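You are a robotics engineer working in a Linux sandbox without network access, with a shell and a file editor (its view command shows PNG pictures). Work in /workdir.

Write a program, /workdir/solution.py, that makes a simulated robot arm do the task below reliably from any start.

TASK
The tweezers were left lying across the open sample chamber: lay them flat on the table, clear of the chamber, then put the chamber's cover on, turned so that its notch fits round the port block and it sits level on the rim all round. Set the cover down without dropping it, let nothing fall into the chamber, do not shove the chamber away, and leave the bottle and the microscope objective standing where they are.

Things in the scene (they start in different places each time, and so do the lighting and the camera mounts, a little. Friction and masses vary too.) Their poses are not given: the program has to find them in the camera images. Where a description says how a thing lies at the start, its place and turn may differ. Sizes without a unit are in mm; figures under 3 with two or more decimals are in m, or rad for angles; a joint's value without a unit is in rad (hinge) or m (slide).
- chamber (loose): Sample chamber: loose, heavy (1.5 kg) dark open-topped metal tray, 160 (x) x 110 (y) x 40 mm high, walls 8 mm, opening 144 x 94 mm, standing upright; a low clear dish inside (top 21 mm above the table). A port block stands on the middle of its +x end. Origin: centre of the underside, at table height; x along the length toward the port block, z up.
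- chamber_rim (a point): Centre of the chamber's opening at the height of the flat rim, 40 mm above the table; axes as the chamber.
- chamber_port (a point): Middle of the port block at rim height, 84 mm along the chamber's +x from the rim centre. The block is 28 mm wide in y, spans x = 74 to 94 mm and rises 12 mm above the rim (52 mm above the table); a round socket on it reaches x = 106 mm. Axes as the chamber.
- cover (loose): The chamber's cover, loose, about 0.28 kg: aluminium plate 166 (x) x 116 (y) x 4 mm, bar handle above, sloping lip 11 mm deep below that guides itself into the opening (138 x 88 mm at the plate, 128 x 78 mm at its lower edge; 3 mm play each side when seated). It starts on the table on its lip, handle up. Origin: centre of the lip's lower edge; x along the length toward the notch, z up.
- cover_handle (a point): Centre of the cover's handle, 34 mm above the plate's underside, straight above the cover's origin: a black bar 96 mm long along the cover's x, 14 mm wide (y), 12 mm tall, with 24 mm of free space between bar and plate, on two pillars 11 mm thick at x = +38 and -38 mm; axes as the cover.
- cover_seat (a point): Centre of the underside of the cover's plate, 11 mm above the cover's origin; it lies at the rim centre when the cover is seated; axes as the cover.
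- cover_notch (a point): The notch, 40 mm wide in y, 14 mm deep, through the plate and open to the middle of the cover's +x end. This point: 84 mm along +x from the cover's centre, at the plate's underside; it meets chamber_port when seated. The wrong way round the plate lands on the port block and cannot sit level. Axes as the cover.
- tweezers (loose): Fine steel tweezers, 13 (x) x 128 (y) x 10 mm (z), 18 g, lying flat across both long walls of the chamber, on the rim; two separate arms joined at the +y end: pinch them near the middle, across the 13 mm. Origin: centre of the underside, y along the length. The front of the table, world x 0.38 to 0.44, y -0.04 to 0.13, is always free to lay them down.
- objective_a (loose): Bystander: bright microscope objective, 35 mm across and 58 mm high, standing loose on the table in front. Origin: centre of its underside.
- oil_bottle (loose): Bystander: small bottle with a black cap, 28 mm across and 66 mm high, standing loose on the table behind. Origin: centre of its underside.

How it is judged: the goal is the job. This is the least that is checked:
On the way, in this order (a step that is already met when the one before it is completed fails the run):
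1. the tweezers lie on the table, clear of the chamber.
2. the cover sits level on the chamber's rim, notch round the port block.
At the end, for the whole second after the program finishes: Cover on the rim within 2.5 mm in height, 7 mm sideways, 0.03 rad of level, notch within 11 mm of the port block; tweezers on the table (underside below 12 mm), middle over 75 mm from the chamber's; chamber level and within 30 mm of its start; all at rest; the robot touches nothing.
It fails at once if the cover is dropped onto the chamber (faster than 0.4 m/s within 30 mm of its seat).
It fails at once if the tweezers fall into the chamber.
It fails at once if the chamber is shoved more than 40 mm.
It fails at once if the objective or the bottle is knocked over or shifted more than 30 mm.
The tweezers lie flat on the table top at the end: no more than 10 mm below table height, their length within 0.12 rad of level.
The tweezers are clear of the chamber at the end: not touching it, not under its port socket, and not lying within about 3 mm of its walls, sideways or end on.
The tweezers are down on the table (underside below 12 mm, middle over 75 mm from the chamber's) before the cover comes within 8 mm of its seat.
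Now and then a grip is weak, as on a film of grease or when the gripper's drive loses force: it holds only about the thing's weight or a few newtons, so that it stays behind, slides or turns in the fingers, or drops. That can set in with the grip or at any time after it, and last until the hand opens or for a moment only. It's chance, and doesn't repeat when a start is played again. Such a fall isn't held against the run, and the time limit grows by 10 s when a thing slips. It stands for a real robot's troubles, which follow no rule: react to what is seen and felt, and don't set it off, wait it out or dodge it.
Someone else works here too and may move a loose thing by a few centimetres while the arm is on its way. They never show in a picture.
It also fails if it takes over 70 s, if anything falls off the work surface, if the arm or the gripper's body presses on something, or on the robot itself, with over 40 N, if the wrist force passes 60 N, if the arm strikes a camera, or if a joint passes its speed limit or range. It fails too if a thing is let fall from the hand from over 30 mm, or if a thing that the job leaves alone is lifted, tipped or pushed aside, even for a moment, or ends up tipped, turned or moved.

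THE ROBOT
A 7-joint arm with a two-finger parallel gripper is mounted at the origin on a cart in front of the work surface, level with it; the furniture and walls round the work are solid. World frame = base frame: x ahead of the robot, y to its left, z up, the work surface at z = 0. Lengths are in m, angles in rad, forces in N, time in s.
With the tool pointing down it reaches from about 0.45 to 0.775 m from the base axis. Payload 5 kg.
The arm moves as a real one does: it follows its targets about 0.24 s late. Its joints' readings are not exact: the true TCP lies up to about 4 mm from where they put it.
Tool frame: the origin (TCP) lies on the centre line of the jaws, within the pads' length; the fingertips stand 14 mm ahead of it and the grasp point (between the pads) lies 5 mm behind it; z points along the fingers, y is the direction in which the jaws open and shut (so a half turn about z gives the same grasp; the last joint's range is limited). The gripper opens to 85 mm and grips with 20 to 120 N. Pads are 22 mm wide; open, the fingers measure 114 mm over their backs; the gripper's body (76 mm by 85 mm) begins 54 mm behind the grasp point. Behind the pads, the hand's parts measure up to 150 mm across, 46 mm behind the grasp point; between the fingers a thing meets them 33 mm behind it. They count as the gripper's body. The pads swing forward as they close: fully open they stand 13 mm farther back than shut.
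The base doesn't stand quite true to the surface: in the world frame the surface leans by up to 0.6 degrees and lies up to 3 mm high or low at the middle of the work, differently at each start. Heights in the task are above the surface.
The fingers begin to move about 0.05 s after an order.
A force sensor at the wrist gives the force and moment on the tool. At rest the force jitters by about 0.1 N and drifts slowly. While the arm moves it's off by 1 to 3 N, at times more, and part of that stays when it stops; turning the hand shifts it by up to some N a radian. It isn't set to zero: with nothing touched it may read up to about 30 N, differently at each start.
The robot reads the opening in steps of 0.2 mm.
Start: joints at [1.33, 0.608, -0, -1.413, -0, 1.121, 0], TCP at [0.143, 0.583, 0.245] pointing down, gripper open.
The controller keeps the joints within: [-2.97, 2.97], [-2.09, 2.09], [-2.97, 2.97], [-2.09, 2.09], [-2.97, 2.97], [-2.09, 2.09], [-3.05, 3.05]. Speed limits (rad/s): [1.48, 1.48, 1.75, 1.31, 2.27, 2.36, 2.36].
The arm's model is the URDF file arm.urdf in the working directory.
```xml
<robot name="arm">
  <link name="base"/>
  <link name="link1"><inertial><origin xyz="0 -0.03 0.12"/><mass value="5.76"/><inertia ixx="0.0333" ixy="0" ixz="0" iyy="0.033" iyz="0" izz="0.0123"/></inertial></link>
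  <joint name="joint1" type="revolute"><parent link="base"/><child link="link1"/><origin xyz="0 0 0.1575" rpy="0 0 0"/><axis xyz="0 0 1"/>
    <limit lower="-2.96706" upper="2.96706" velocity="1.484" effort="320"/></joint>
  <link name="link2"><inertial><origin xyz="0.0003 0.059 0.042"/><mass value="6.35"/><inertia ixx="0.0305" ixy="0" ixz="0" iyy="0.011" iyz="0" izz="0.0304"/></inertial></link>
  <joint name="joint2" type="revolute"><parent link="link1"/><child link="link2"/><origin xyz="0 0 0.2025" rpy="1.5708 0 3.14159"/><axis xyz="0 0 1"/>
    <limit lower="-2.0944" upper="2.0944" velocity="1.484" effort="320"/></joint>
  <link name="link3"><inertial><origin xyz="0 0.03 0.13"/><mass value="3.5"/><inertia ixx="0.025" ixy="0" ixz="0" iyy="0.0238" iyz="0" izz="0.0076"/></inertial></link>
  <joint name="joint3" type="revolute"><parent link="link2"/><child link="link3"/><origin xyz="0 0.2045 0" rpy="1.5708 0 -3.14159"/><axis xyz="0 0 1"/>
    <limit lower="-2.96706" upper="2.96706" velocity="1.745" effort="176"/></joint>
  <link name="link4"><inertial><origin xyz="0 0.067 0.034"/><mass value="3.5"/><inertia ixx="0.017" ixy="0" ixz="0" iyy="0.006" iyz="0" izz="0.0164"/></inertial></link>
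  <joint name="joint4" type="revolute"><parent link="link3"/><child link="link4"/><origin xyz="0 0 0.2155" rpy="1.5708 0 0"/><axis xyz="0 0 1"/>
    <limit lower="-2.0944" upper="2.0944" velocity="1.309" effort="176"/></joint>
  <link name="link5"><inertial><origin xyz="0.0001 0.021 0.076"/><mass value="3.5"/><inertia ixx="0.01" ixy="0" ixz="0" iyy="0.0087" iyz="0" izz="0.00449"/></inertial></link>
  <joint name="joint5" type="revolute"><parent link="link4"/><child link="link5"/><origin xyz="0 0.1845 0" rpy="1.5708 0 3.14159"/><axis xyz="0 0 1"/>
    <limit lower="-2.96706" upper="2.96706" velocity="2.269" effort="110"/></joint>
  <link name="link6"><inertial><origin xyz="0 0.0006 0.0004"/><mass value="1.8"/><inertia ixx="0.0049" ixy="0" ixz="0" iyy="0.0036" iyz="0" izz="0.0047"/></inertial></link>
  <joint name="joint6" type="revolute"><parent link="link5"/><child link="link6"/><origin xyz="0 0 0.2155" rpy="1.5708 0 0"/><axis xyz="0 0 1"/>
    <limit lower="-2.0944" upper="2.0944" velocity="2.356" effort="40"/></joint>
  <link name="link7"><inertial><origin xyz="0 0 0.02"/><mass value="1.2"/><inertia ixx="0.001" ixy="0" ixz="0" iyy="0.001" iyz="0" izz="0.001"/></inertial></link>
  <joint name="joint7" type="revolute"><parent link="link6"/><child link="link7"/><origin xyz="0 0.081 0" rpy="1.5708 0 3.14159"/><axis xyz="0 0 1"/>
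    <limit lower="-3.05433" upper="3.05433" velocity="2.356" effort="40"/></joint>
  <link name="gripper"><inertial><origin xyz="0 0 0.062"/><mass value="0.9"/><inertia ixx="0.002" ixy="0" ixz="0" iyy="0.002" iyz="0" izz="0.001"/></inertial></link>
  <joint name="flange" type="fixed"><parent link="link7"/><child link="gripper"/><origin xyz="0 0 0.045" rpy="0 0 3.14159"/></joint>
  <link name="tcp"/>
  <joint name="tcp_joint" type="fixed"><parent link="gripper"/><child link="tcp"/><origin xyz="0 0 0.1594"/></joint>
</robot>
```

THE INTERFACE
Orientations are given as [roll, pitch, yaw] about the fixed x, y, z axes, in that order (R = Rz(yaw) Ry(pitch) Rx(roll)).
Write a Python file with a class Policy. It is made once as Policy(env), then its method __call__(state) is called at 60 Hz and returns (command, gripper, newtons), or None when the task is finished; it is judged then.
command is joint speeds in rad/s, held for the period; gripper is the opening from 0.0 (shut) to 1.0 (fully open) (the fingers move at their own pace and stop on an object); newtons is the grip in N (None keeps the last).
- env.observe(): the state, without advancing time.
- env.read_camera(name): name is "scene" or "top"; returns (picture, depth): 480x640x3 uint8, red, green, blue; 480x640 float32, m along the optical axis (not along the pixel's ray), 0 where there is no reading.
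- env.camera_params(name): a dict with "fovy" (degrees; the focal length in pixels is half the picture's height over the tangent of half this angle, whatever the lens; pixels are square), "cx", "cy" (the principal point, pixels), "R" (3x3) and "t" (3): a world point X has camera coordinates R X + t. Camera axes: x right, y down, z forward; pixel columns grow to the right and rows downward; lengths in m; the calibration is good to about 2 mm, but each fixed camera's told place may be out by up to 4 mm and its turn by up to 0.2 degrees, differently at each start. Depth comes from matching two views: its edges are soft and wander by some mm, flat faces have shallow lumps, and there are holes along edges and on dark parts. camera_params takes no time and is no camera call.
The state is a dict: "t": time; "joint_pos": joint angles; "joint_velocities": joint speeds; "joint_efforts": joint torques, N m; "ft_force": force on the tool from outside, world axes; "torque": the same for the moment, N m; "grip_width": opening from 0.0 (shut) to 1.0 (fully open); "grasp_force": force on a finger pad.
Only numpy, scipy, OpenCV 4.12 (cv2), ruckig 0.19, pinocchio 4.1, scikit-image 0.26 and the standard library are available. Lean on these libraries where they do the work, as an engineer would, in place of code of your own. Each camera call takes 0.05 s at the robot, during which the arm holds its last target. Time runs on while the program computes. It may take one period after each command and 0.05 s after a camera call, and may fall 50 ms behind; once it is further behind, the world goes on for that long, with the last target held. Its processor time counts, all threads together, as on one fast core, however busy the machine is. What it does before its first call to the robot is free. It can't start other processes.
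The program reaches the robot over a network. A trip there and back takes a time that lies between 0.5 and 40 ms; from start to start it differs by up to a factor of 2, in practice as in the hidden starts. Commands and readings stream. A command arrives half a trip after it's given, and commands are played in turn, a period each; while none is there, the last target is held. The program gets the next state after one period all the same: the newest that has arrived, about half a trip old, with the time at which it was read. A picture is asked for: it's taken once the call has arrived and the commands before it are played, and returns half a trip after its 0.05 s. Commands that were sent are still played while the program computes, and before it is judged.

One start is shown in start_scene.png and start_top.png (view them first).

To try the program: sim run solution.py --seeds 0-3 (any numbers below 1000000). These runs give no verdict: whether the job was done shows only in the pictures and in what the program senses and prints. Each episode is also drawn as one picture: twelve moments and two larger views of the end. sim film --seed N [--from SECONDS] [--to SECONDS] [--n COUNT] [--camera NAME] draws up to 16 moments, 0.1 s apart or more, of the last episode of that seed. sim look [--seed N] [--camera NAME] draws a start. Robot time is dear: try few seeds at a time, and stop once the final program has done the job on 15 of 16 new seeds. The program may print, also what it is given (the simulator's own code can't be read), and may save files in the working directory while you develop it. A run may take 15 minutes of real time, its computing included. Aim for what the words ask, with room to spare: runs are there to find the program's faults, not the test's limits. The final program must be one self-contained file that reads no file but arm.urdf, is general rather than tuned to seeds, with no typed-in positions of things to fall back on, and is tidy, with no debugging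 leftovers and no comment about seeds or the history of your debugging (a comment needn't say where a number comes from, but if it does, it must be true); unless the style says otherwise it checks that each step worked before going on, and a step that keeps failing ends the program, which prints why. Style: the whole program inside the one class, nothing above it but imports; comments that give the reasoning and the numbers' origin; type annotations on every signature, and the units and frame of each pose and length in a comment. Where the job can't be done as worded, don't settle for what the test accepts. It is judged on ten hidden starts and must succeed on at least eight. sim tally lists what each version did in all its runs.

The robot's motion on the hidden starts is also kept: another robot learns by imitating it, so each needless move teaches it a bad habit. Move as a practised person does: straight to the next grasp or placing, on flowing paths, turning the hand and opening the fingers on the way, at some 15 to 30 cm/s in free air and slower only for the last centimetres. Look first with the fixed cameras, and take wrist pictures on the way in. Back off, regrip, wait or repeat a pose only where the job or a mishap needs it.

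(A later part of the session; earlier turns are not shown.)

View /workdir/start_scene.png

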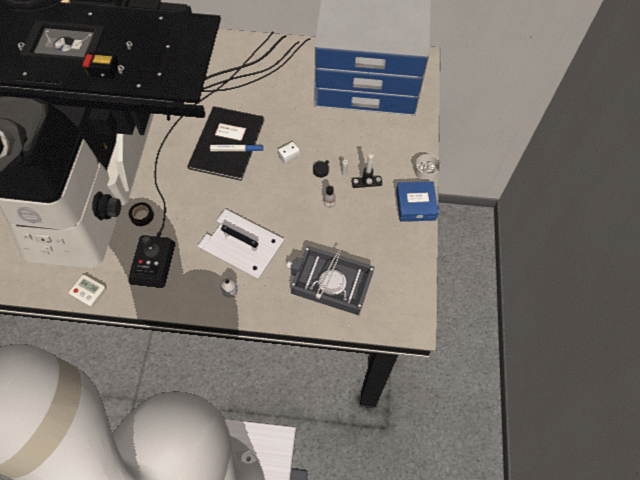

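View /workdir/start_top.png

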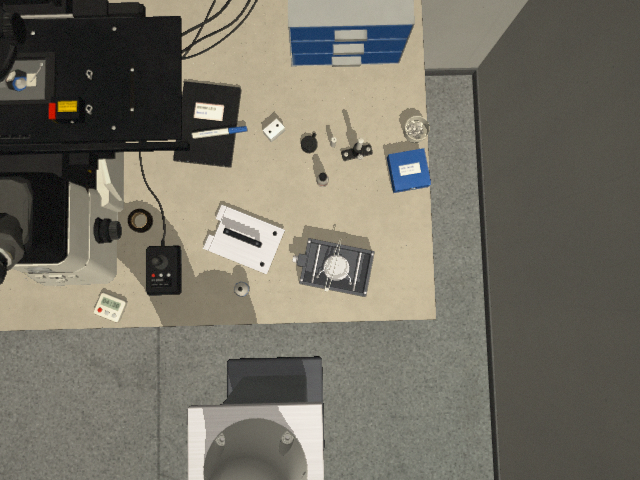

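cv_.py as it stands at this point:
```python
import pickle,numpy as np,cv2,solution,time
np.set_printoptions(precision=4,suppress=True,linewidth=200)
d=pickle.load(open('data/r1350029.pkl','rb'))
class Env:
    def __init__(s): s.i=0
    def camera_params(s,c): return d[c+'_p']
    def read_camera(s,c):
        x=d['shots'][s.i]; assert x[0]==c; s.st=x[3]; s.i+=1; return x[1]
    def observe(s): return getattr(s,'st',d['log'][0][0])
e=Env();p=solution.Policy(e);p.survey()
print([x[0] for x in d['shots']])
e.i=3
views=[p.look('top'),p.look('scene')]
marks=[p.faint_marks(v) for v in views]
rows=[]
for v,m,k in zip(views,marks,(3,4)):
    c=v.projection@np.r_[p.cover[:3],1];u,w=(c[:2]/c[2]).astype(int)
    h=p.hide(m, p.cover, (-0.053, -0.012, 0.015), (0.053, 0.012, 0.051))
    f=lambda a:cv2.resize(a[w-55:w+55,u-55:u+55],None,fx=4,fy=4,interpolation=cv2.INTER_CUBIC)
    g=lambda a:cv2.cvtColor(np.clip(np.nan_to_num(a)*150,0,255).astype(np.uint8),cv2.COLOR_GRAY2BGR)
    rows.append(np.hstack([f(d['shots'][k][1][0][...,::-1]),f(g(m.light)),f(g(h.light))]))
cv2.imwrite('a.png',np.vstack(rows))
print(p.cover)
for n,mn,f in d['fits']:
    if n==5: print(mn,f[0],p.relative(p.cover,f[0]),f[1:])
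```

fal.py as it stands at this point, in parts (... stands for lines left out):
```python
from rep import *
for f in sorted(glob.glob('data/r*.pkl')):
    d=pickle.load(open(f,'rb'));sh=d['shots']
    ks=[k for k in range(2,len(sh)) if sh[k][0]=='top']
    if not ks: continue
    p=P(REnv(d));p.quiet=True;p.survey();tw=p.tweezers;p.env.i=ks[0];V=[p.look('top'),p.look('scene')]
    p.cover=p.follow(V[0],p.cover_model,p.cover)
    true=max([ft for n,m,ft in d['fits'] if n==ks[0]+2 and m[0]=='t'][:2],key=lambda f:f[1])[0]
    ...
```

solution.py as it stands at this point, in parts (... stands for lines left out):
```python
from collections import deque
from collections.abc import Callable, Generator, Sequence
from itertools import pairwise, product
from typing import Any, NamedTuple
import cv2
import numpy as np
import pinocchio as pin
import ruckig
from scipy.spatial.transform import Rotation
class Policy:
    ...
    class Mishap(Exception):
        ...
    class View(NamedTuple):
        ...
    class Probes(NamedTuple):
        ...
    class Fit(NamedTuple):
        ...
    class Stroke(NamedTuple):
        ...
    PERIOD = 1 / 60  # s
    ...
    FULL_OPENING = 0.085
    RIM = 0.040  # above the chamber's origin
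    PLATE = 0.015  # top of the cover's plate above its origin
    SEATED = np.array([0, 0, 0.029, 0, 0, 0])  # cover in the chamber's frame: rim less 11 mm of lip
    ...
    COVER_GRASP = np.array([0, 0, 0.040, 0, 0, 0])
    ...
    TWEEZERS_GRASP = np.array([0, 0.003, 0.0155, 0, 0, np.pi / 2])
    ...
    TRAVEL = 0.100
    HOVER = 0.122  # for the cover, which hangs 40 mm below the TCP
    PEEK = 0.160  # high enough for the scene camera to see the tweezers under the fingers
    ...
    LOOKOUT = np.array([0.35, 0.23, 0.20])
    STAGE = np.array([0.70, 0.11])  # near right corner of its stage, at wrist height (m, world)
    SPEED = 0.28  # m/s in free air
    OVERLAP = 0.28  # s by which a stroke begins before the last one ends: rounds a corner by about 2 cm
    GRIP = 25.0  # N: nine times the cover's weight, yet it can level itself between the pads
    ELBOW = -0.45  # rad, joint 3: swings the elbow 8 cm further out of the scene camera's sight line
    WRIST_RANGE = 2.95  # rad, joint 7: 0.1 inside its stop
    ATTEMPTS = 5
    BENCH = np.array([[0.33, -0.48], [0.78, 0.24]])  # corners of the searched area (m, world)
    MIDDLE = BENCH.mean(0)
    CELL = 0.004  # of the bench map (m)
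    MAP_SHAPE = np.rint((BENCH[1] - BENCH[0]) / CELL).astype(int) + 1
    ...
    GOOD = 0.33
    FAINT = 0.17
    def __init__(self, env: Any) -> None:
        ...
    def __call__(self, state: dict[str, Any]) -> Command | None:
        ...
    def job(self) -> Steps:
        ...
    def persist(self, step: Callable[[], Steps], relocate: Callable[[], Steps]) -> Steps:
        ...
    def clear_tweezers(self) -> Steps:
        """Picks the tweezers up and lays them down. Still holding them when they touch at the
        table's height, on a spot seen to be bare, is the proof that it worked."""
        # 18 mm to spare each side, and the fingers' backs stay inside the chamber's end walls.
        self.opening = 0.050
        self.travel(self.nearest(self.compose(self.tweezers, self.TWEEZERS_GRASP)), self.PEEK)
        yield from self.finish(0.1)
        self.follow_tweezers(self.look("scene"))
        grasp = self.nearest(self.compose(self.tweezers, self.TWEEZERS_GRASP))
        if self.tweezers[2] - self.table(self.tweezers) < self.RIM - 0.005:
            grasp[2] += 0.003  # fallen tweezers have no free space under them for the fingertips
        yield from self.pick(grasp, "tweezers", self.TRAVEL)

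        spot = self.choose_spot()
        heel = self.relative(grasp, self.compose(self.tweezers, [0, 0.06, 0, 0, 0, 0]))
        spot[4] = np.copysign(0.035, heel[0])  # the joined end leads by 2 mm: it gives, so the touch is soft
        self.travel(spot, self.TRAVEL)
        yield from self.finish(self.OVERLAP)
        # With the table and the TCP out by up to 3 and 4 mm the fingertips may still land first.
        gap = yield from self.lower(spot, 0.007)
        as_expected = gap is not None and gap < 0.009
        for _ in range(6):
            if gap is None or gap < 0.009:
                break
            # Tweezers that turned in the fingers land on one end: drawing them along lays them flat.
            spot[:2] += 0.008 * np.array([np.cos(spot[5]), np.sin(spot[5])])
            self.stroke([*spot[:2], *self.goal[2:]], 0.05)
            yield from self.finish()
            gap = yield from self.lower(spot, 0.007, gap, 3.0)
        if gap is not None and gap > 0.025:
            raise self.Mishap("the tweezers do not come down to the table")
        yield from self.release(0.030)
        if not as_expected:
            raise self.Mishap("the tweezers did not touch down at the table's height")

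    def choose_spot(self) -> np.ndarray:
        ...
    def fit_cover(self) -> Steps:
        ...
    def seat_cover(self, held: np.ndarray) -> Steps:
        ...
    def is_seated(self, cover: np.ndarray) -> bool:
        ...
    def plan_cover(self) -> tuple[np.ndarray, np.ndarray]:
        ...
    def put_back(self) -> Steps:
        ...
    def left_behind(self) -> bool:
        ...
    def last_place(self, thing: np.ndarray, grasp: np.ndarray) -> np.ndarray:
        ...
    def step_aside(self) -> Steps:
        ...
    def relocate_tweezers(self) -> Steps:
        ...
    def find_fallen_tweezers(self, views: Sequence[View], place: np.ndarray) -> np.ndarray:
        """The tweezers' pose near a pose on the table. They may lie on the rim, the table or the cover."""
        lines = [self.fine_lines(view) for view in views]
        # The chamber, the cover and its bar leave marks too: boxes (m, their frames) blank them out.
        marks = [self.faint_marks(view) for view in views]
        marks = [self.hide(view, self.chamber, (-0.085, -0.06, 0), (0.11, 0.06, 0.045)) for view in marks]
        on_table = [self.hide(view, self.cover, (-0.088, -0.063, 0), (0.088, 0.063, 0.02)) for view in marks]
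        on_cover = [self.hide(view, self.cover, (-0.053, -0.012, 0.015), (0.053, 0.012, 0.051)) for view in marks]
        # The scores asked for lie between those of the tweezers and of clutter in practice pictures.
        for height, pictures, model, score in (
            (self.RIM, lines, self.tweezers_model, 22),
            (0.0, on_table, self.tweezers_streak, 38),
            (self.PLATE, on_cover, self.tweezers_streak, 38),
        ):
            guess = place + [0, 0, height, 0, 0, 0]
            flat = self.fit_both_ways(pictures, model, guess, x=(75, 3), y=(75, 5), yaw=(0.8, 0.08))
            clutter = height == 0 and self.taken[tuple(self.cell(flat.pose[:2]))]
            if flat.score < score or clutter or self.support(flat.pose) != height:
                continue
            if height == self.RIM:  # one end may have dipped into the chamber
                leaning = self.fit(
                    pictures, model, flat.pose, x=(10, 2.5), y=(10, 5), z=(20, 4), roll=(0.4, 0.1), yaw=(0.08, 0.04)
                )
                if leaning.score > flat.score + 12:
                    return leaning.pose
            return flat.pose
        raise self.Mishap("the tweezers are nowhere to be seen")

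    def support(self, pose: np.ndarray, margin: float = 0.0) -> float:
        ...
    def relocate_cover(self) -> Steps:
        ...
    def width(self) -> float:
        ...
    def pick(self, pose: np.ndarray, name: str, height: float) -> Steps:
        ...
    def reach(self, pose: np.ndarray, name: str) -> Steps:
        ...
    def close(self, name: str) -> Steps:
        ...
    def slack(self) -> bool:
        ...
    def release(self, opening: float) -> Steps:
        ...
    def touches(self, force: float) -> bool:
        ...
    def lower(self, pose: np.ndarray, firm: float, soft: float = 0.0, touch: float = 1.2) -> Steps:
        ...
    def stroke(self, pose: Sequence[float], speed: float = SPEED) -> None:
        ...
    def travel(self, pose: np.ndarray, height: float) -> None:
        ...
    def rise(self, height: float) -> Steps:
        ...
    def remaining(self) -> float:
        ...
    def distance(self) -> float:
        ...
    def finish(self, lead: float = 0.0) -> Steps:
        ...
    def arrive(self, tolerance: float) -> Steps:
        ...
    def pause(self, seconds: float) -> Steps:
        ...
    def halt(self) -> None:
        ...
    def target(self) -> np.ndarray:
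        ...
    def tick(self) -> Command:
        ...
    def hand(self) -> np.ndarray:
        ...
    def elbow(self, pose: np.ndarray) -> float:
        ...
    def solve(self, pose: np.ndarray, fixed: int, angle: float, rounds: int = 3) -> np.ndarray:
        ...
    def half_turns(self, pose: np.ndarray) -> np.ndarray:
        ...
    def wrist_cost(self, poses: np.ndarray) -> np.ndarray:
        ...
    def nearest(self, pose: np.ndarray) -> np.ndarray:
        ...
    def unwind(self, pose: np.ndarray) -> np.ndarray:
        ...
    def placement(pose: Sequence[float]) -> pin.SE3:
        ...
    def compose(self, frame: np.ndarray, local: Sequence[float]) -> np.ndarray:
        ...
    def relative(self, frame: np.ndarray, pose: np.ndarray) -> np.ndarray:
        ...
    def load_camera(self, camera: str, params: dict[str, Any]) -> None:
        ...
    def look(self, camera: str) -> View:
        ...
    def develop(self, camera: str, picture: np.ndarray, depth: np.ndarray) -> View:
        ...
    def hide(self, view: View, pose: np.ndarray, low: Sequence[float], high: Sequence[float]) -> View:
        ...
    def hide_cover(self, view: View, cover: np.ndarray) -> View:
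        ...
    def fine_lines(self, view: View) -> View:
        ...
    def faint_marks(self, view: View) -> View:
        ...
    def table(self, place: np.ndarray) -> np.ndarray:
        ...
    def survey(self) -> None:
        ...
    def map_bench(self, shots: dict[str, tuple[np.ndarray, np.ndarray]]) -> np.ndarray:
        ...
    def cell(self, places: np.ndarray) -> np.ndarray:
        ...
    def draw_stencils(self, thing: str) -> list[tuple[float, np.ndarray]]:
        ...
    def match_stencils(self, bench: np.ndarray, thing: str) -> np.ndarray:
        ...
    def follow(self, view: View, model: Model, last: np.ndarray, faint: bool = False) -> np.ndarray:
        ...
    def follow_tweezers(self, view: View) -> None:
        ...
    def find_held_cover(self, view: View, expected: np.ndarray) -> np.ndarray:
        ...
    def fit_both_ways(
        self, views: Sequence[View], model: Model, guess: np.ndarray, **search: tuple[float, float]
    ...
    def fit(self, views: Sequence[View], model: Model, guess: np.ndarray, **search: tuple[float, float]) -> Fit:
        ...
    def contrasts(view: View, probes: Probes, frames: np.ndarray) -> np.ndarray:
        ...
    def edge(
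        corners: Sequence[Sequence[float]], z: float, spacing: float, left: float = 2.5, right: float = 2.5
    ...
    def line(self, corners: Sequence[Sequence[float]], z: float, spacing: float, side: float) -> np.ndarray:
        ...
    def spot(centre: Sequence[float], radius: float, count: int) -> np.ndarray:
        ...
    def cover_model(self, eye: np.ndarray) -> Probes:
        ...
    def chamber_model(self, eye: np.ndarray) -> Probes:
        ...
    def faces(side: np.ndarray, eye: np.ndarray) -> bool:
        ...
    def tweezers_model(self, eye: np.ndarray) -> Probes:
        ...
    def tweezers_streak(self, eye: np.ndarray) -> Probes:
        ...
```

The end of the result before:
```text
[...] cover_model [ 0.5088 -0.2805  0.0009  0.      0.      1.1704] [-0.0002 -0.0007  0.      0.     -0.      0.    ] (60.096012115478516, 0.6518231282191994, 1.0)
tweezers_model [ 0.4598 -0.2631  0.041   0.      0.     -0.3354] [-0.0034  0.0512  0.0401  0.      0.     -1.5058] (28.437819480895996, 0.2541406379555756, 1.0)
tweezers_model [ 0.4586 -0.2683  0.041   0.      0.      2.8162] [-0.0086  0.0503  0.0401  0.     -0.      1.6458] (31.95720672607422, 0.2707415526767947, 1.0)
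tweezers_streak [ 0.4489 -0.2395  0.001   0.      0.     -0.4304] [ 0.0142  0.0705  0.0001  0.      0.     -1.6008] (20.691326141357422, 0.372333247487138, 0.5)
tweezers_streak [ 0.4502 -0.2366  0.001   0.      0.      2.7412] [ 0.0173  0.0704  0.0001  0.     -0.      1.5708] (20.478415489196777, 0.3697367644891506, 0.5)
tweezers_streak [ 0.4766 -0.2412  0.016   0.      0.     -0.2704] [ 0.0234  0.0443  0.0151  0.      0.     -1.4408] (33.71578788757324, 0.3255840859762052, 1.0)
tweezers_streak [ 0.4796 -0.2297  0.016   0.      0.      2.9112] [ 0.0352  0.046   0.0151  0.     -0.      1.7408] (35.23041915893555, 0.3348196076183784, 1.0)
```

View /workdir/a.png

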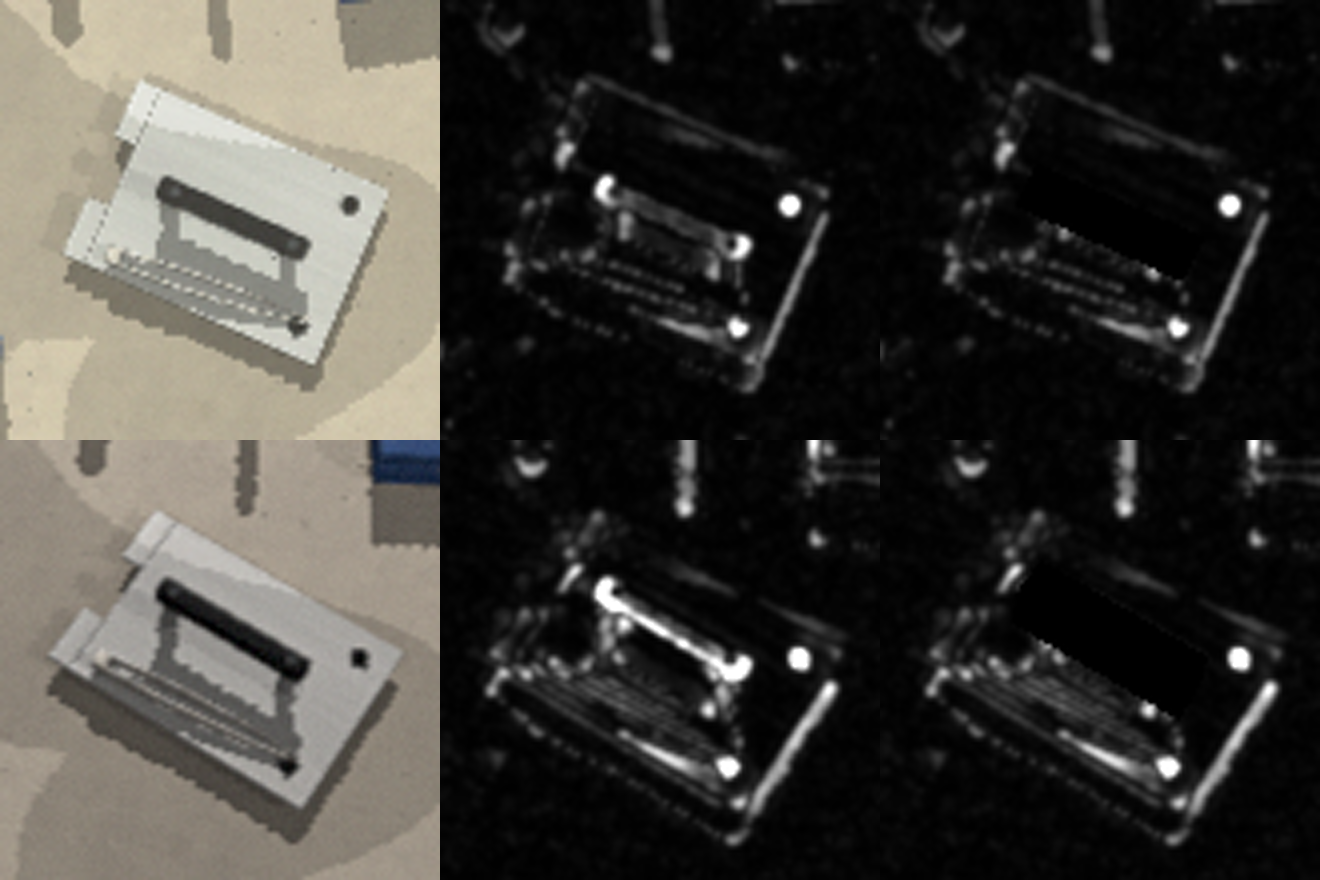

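```bash
cd /workdir && cat >> cv_.py <<'E'
print('--')
import glob
def test(p,views,place):
    lines=[p.fine_lines(v) for v in views]
    f=p.fit_both_ways(lines,p.tweezers_model,place+[0,0,p.PLATE,0,0,0],x=(75,3),y=(75,5),yaw=(.8,.08))
    return p.relative(p.cover,f.pose),round(f.score),round(f.quality,2),p.support(f.pose)
print(test(p,views,p.compose(p.cover,[0,.04,0,0,0,.1-np.pi/2])))
for fn in sorted(glob.glob('data/r*.pkl'))[:30]:
    d=pickle.load(open(fn,'rb'))
    try:
        e=Env();p=solution.Policy(e);p.survey()
    except Exception as x: print(fn,x);continue
    vs=[p.develop(c,*s) for c,s,_,_ in d['shots'][:2]]
    print(test(p,vs,p.compose(p.cover,[0,.04,0,0,0,.1-np.pi/2])))
E
python cv_.py | sed -n '/--/,$p'
```

```text
--
(array([-0.005 ,  0.0395,  0.015 ,  0.    ,  0.    , -1.4858]), 29, 0.26, 0.015)
(array([ 0.0035, -0.0171,  0.015 ,  0.    ,  0.    , -1.5858]), 5, 0.14, 0.015)
(array([-0.0096, -0.0209,  0.015 ,  0.    , -0.    ,  2.1608]), -6, 0.09, 0.015)
(array([ 0.0371, -0.0164,  0.015 ,  0.    ,  0.    , -0.8258]), -4, 0.1, 0.015)
(array([-0.0407,  0.0011,  0.015 ,  0.    , -0.    ,  2.3808]), 3, 0.13, 0.015)
(array([-0.0402,  0.0115,  0.015 ,  0.    , -0.    ,  2.5708]), -6, 0.09, 0.015)
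(array([-0.0382,  0.0829,  0.015 ,  0.    , -0.    ,  2.3558]), 1, 0.12, 0.0)
(array([-0.0175,  0.052 ,  0.015 ,  0.    , -0.    ,  1.5408]), -4, 0.1, 0.015)
(array([ 0.0023, -0.0048,  0.015 ,  0.    ,  0.    , -1.5708]), 3, 0.13, 0.015)
(array([ 0.0298, -0.0132,  0.015 ,  0.    ,  0.    , -0.9308]), -3, 0.11, 0.015)
(array([-0.063 ,  0.101 ,  0.015 ,  0.    , -0.    ,  2.4158]), 14, 0.19, 0.0)
(array([-0.0334,  0.0003,  0.015 ,  0.    , -0.    ,  2.2908]), 1, 0.12, 0.015)
(array([ 0.0332,  0.1097,  0.015 ,  0.    ,  0.    , -1.3558]), 6, 0.15, 0.0)
(array([-0.0061,  0.0507,  0.015 ,  0.    , -0.    ,  1.5158]), -3, 0.11, 0.015)
(array([ 0.0178,  0.0035,  0.015 ,  0.    ,  0.    , -1.2858]), -3, 0.11, 0.015)
(array([-0.0425,  0.0817,  0.015 ,  0.    , -0.    ,  2.4258]), 2, 0.13, 0.0)
(array([ 0.0746,  0.0575,  0.015 ,  0.    ,  0.    , -1.3858]), -1, 0.11, 0.015)
(array([ 0.0009, -0.0068,  0.015 ,  0.    ,  0.    , -1.5808]), 7, 0.15, 0.015)
(array([ 0.0255, -0.0047,  0.015 ,  0.    ,  0.    , -1.8758]), -2, 0.11, 0.015)
(array([-0.0039,  0.1161,  0.015 ,  0.    ,  0.    , -1.2358]), -5, 0.1, 0.0)
(array([ 0.0055,  0.0138,  0.015 ,  0.    ,  0.    , -1.8008]), 1, 0.12, 0.015)
(array([ 0.0043,  0.0063,  0.015 ,  0.    ,  0.    , -1.5858]), 3, 0.13, 0.015)
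(array([-0.0184,  0.0513,  0.015 ,  0.    , -0.    ,  1.5658]), 21, 0.22, 0.015)
(array([ 0.0044, -0.0136,  0.015 ,  0.    ,  0.    , -1.3058]), 5, 0.14, 0.015)
(array([-0.0733,  0.1099,  0.015 ,  0.    , -0.    ,  0.9808]), 2, 0.13, 0.04)
(array([ 0.0005,  0.0073,  0.015 ,  0.    ,  0.    , -1.5808]), 4, 0.14, 0.015)
(array([ 0.0035, -0.0015,  0.015 ,  0.    ,  0.    , -1.5608]), 11, 0.17, 0.015)
(array([-0.0404,  0.0013,  0.015 ,  0.    , -0.    ,  2.3708]), 2, 0.13, 0.015)
(array([-0.008 ,  0.0667,  0.015 ,  0.    , -0.    ,  1.8358]), -2, 0.11, 0.0)
(array([ 0.0043, -0.0061,  0.015 ,  0.    ,  0.    , -1.5908]), 4, 0.14, 0.015)
(array([-0.0045, -0.0249,  0.015 ,  0.    , -0.    ,  2.0158]), -3, 0.11, 0.015)
```

```bash
cd /workdir && python - <<'E'
s=open('solution.py').read()
def R(a,b):
    global s
    assert s.count(a)==1,a
    s=s.replace(a,b)
R('''        # The chamber, the cover and its bar leave marks too: boxes (m, their frames) blank them out.
''','''        # The chamber and the cover leave marks too: boxes (m, their frames) blank them out.
''')
R('''        on_table = [self.hide(view, self.cover, (-0.088, -0.063, 0), (0.088, 0.063, 0.02)) for view in marks]
        on_cover = [self.hide(view, self.cover, (-0.053, -0.012, 0.015), (0.053, 0.012, 0.051)) for view in marks]
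''','''        marks = [self.hide(view, self.cover, (-0.088, -0.063, 0), (0.088, 0.063, 0.02)) for view in marks]
''')
R('(0.0, on_table, self.tweezers_streak, 38)','(0.0, marks, self.tweezers_streak, 38)')
R('(self.PLATE, on_cover, self.tweezers_streak, 38)','(self.PLATE, lines, self.tweezers_model, 22)')
R('''        # 18 mm to spare each side, and the fingers' backs stay inside the chamber's end walls.
        self.opening = 0.050
''','''        fallen = self.tweezers[2] - self.table(self.tweezers) < self.RIM - 0.005
        # On the rim: 18 mm to spare each side, and the fingers' backs stay inside the chamber's end walls.
        # Fallen, they lie near a wall or the cover's bar, so 9 mm must do.
        self.opening = 0.031 if fallen else 0.050
''')
R('''        if self.tweezers[2] - self.table(self.tweezers) < self.RIM - 0.005:
            grasp[2] += 0.003  # fallen tweezers have no free space under them for the fingertips
''','''        if fallen:
            grasp[2] += 0.003  # there is no free space under them for the fingertips
''')
open('solution.py','w').write(s)
E
cat solution.py dbg.txt inj.txt > inj.py && sim run inj.py --seeds 25
```

```text
seed 25: ran (32.39 s, 1.4 s of it while the program computed)
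  peaks (forces smoothed over 0.04 s; joint_speed as a share of its limit): {'wrist_N': 16.65, 'joint_speed': 0.56}
  printed:
    /workdir/data/r1350029.pkl
    8.72 lower gap 2.6
    Attempt 1 at 9.2 s: INJECTED.
    12.20 cover d [1 0 0 0 0 0] S60 q0.65 s1.00
    12.20 tweez d [-12   4   0   0   0 -35] S28 q0.25 s1.00
    12.20 tweez d [-13  -1   0   0   0 -25] S32 q0.27 s1.00
    12.20 tweez d [ -23   28    0    0    0 -130] S21 q0.37 s0.50
    12.20 tweez d [ -21   31    0    0    0 -100] S20 q0.37 s0.50
    21.05 lower gap 2.4
    23.16 cover d [0 0 0 0 0 0] S54 q0.72 s0.80
    27.12 cover d [-2 -1  0  0  0  0] S43 q0.70 s0.65
    27.12 cover d [0 0 0 0 0 0] S43 q0.70 s0.65
    29.88 lower gap -0.2
    31.02 cover d [ 0  0  0  0  0 -9] S53 q0.77 s0.73
    Done: the tweezers are on the table and the cover is seated.
seed 25 drawn, picture: /workdir/pics/film_56_25.png
1 run
```

View /workdir/pics/film_56_25.png

```bash
cd /workdir && python -m pyflakes solution.py; awk 'length>120' solution.py; sim run solution.py --seeds 100-103
```

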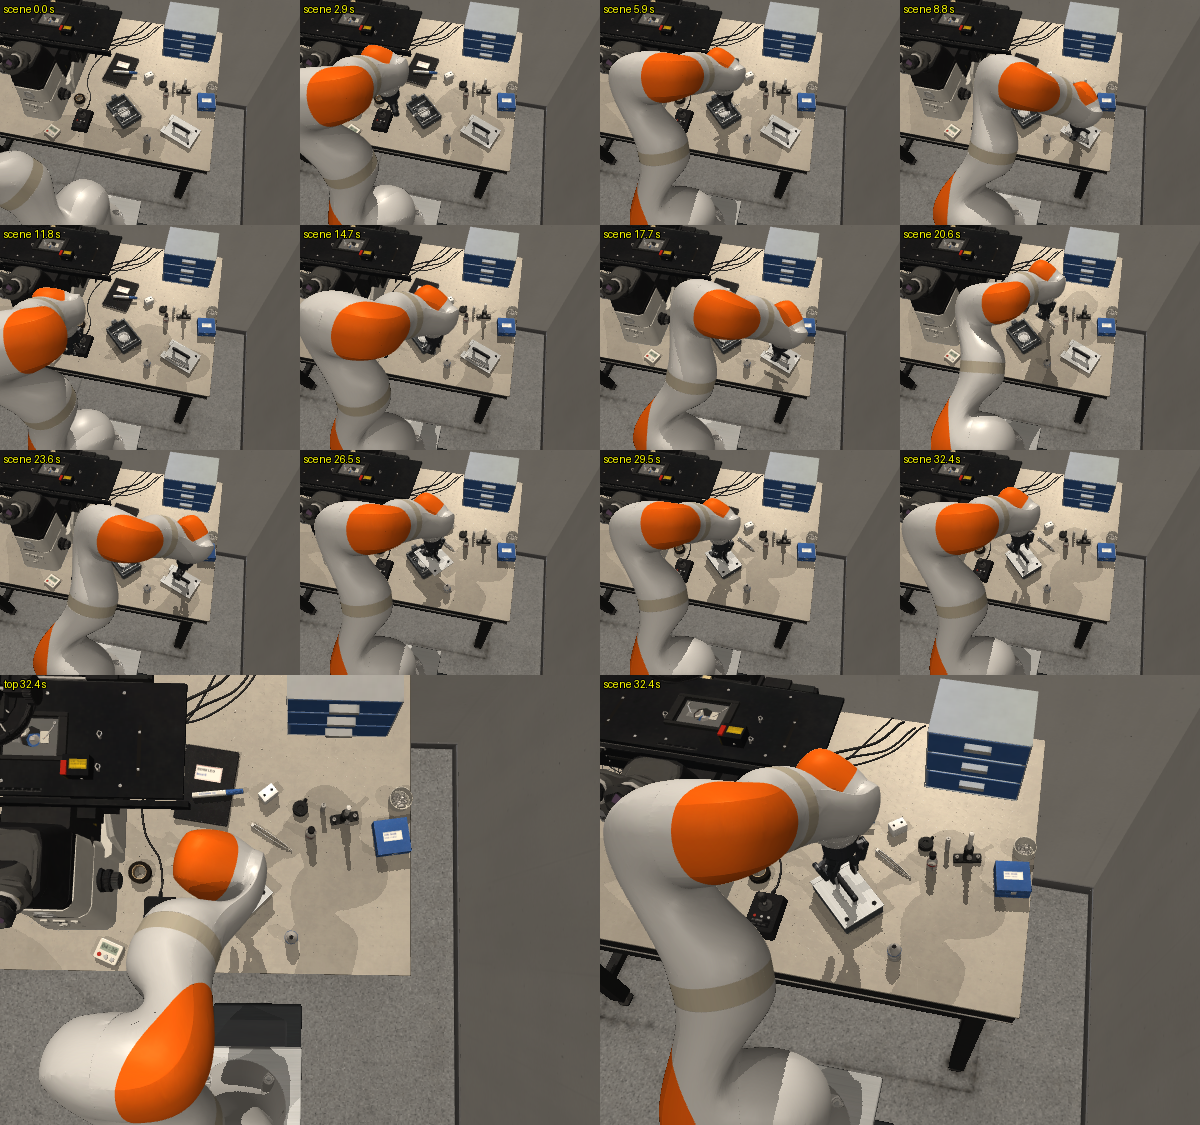

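```text
seed 100: ran (21.28 s, 0.28 s of it while the program computed)
  peaks (forces smoothed over 0.04 s; joint_speed as a share of its limit): {'wrist_N': 9.58, 'joint_speed': 0.71}
  printed:
    Done: the tweezers are on the table and the cover is seated.
seed 101: ran (20.74 s, 0.33 s of it while the program computed)
  peaks (forces smoothed over 0.04 s; joint_speed as a share of its limit): {'wrist_N': 6.57, 'joint_speed': 0.71}
  printed:
    Done: the tweezers are on the table and the cover is seated.
seed 102: ran (21.27 s, 0.38 s of it while the program computed)
  peaks (forces smoothed over 0.04 s; joint_speed as a share of its limit): {'wrist_N': 9.49, 'joint_speed': 0.67}; upsets: ['cover was moved 26 mm at 3.7 s']
  printed:
    Done: the tweezers are on the table and the cover is seated.
seed 103: ran (20.11 s, 0.38 s of it while the program computed)
  peaks (forces smoothed over 0.04 s; joint_speed as a share of its limit): {'wrist_N': 6.77, 'joint_speed': 0.8}; upsets: ['cover was moved 18 mm at 3.3 s']
  printed:
    Done: the tweezers are on the table and the cover is seated.
seed 100 drawn, picture: /workdir/pics/film_60_100.png
seed 101 drawn, picture: /workdir/pics/film_60_101.png
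seed 102 drawn, picture: /workdir/pics/film_60_102.png
seed 103 drawn, picture: /workdir/pics/film_60_103.png
4 run
```

```bash
cd /workdir && cat > ends.py <<'E'
import sys,glob,cv2,numpy as np
t=[]
for s in sys.argv[1:]:
    f=sorted(glob.glob(f'pics/film_*_{s}.png'))[-1];i=cv2.imread(f)[675:]
    a=cv2.resize(np.hstack([i[110:330,160:420],i[110:330,770:1040]]),None,fx=1.8,fy=1.8,interpolation=cv2.INTER_CUBIC)
    cv2.putText(a,s,(5,25),0,.9,(0,0,255),2);t.append(a)
cv2.imwrite('a.png',np.vstack([np.hstack(t[k:k+2]) for k in range(0,len(t),2)]))
E
python ends.py 100 101 102 103
```

View /workdir/a.png

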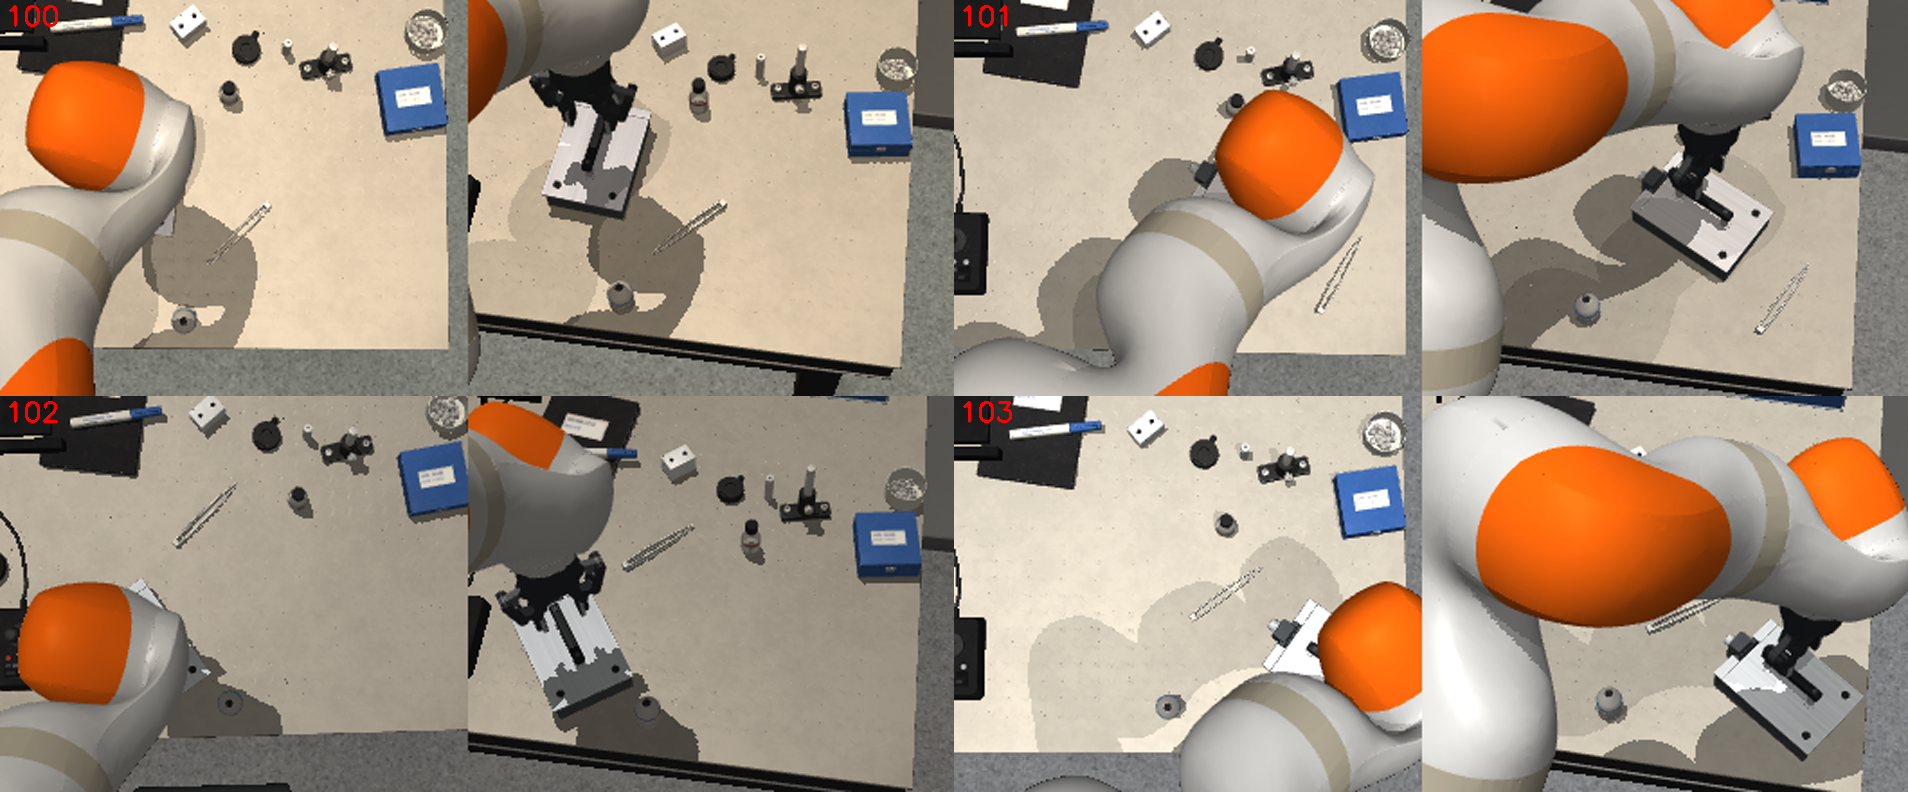

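```bash
cd /workdir && sim run solution.py --seeds 104-109 && python ends.py 104 105 106 107 108 109
```

View /workdir/a.png

```text
seed 104: ran (21.82 s, 0.44 s of it while the program computed)
  peaks (forces smoothed over 0.04 s; joint_speed as a share of its limit): {'wrist_N': 7.4, 'joint_speed': 0.65}
  printed:
    Done: the tweezers are on the table and the cover is seated.
seed 105: ran (21.85 s, 0.41 s of it while the program computed)
  peaks (forces smoothed over 0.04 s; joint_speed as a share of its limit): {'wrist_N': 7.57, 'joint_speed': 0.55}; upsets: ['cover was moved 29 mm at 7.9 s']
  printed:
    Done: the tweezers are on the table and the cover is seated.
seed 106: ran (22.02 s, 0.45 s of it while the program computed)
  peaks (forces smoothed over 0.04 s; joint_speed as a share of its limit): {'wrist_N': 8.49, 'joint_speed': 0.74}
  printed:
    Attempt 1 at 12.8 s: the load slipped out of the fingers.
    Done: the tweezers are on the table and the cover is seated.
seed 107: ran (20.95 s, 0.33 s of it while the program computed)
  peaks (forces smoothed over 0.04 s; joint_speed as a share of its limit): {'wrist_N': 7.56, 'joint_speed': 0.57}
  printed:
    Done: the tweezers are on the table and the cover is seated.
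seed 108: ran (21.53 s, 0.32 s of it while the program computed)
  peaks (forces smoothed over 0.04 s; joint_speed as a share of its limit): {'wrist_N': 7.92, 'joint_speed': 0.76}; upsets: ['cover was moved 27 mm at 7.6 s']
  printed:
    Done: the tweezers are on the table and the cover is seated.
seed 109: ran (19.87 s, 0.32 s of it while the program computed)
  peaks (forces smoothed over 0.04 s; joint_speed as a share of its limit): {'wrist_N': 8.0, 'joint_speed': 0.68}
  printed:
    Done: the tweezers are on the table and the cover is seated.
seed 104 drawn, picture: /workdir/pics/film_66_104.png
seed 105 drawn, picture: /workdir/pics/film_66_105.png
seed 106 drawn, picture: /workdir/pics/film_66_106.png
seed 107 drawn, picture: /workdir/pics/film_66_107.png
seed 108 drawn, picture: /workdir/pics/film_66_108.png
seed 109 drawn, picture: /workdir/pics/film_66_109.png
6 run
```

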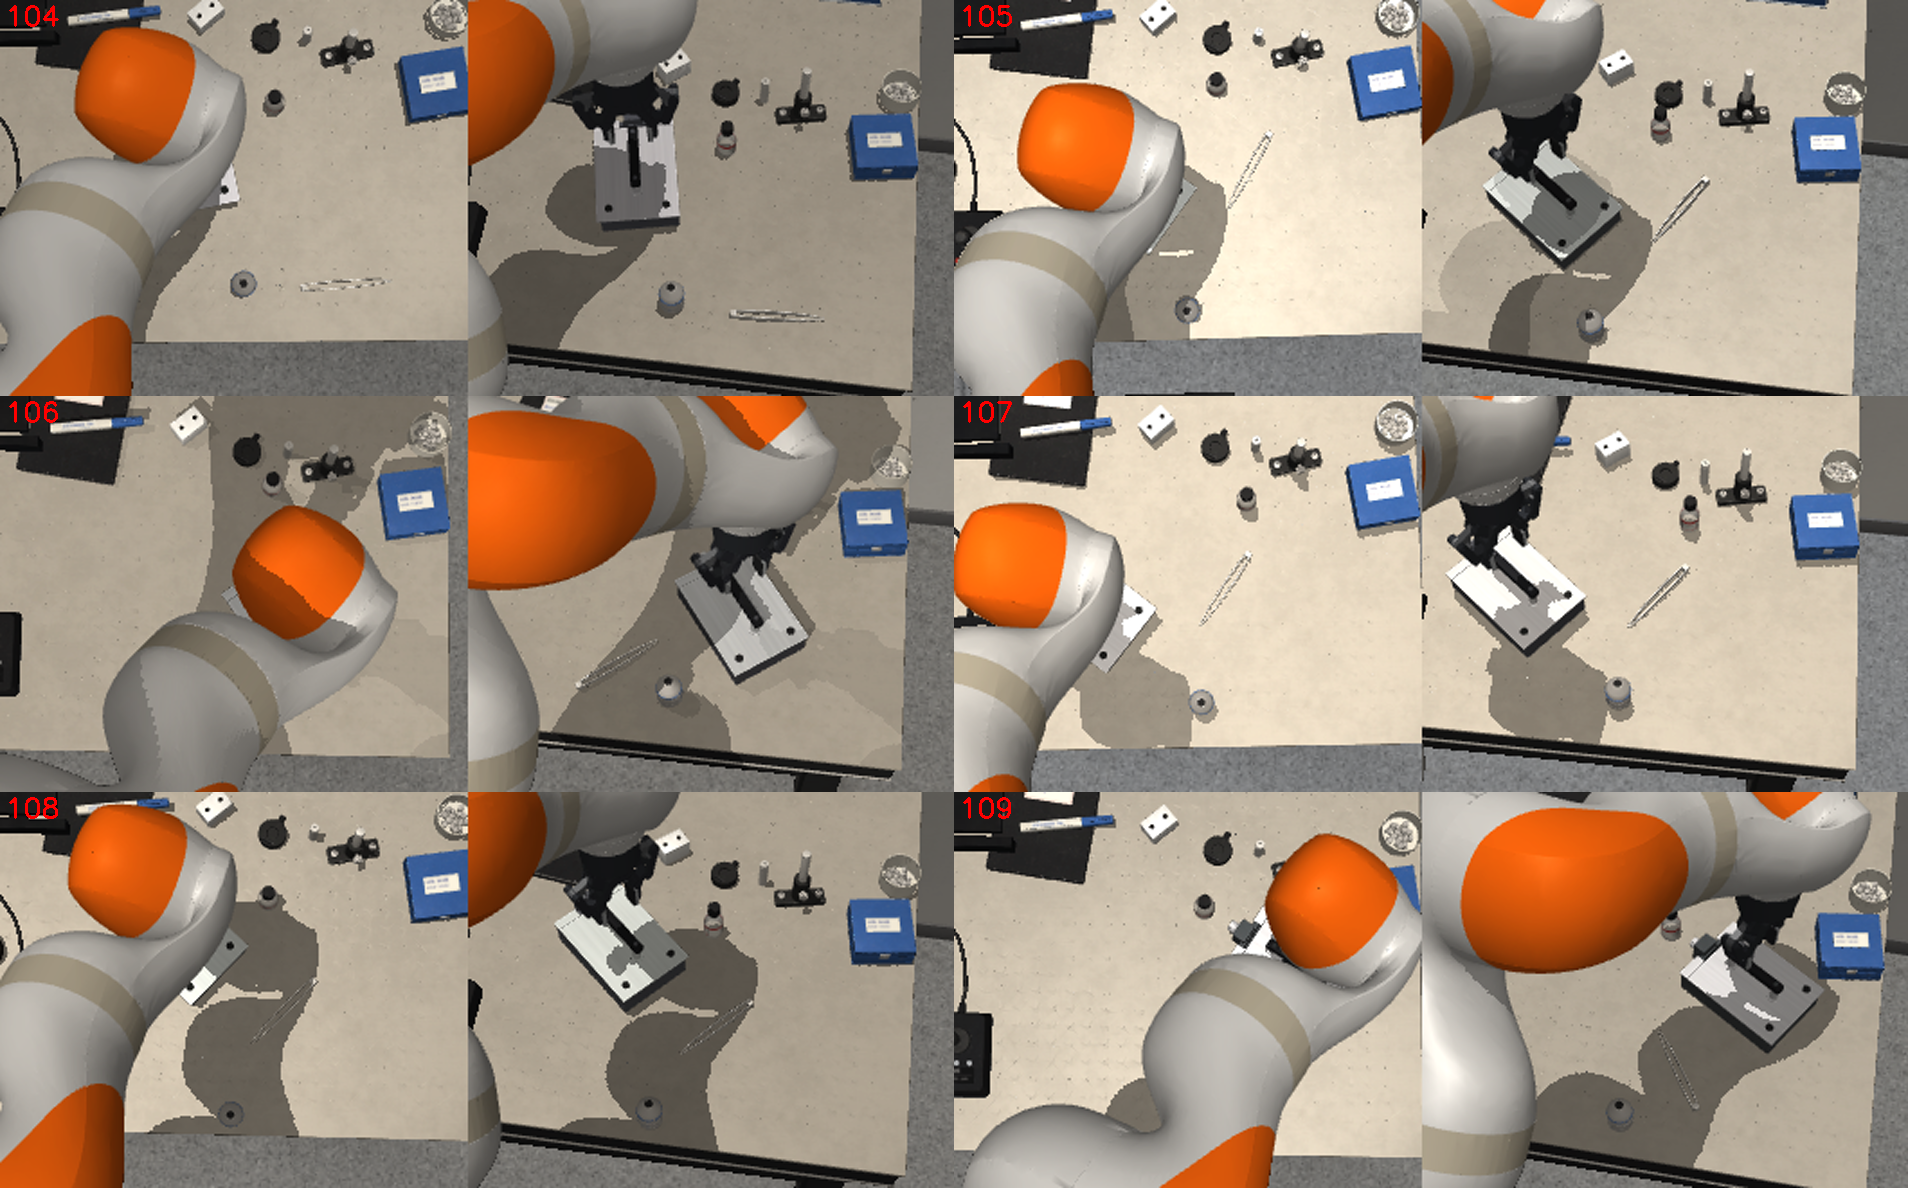

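```bash
cd /workdir && sim run solution.py --seeds 110-115 && python ends.py 110 111 112 113 114 115; sim tally | tail -4
```

View /workdir/a.png

```text
seed 110: ran (21.27 s, 0.38 s of it while the program computed)
  peaks (forces smoothed over 0.04 s; joint_speed as a share of its limit): {'wrist_N': 8.4, 'joint_speed': 0.69}
  printed:
    Done: the tweezers are on the table and the cover is seated.
seed 111: ran (20.87 s, 0.41 s of it while the program computed)
  peaks (forces smoothed over 0.04 s; joint_speed as a share of its limit): {'wrist_N': 7.96, 'joint_speed': 0.77}
  printed:
    Done: the tweezers are on the table and the cover is seated.
seed 112: ran (20.95 s, 0.39 s of it while the program computed)
  peaks (forces smoothed over 0.04 s; joint_speed as a share of its limit): {'wrist_N': 8.32, 'joint_speed': 0.54}
  printed:
    Done: the tweezers are on the table and the cover is seated.
seed 113: ran (21.62 s, 0.44 s of it while the program computed)
  peaks (forces smoothed over 0.04 s; joint_speed as a share of its limit): {'wrist_N': 8.59, 'joint_speed': 0.72}
  printed:
    Done: the tweezers are on the table and the cover is seated.
seed 114: ran (20.15 s, 0.37 s of it while the program computed)
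  peaks (forces smoothed over 0.04 s; joint_speed as a share of its limit): {'wrist_N': 10.98, 'joint_speed': 0.78}
  printed:
    Done: the tweezers are on the table and the cover is seated.
seed 115: ran (20.97 s, 0.37 s of it while the program computed)
  peaks (forces smoothed over 0.04 s; joint_speed as a share of its limit): {'wrist_N': 10.17, 'joint_speed': 0.63}
  printed:
    Done: the tweezers are on the table and the cover is seated.
seed 110 drawn, picture: /workdir/pics/film_72_110.png
seed 111 drawn, picture: /workdir/pics/film_72_111.png
seed 112 drawn, picture: /workdir/pics/film_72_112.png
seed 113 drawn, picture: /workdir/pics/film_72_113.png
seed 114 drawn, picture: /workdir/pics/film_72_114.png
seed 115 drawn, picture: /workdir/pics/film_72_115.png
6 run
version 10, inj.py: 4 runs, on seeds 21-24; peak wrist force 72 N, highest fall 0 mm, largest shift of a thing to be left alone 0 mm
version 11, inj.py: 1 runs, on seeds 25; peak wrist force 4 N, highest fall 0 mm, largest shift of a thing to be left alone 0 mm
version 12, inj.py: 1 runs, on seeds 25; peak wrist force 17 N, highest fall 0 mm, largest shift of a thing to be left alone 0 mm
version 13, solution.py as it stands: 16 runs, on seeds 100-115; peak wrist force 11 N, highest fall 0 mm, largest shift of a thing to be left alone 0 mm
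```

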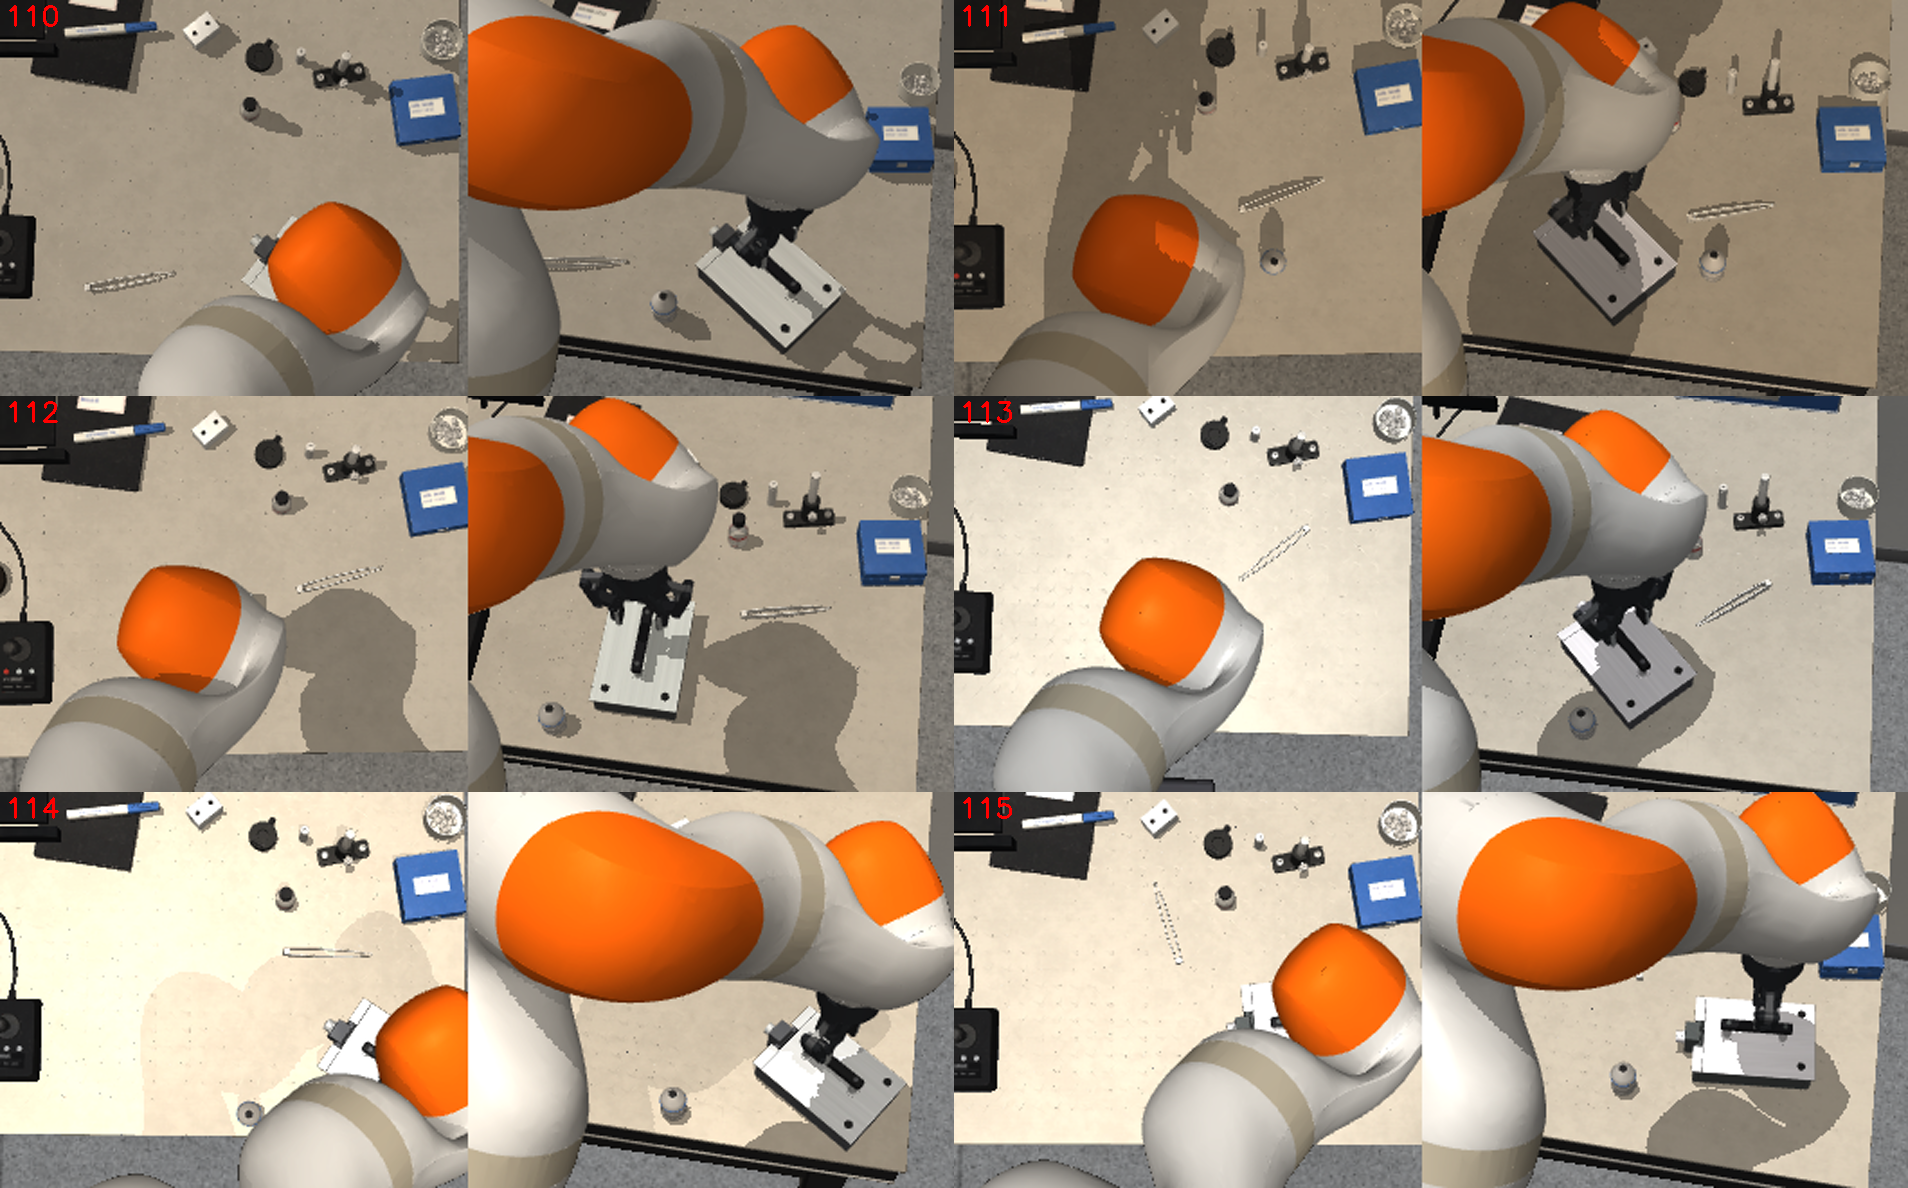

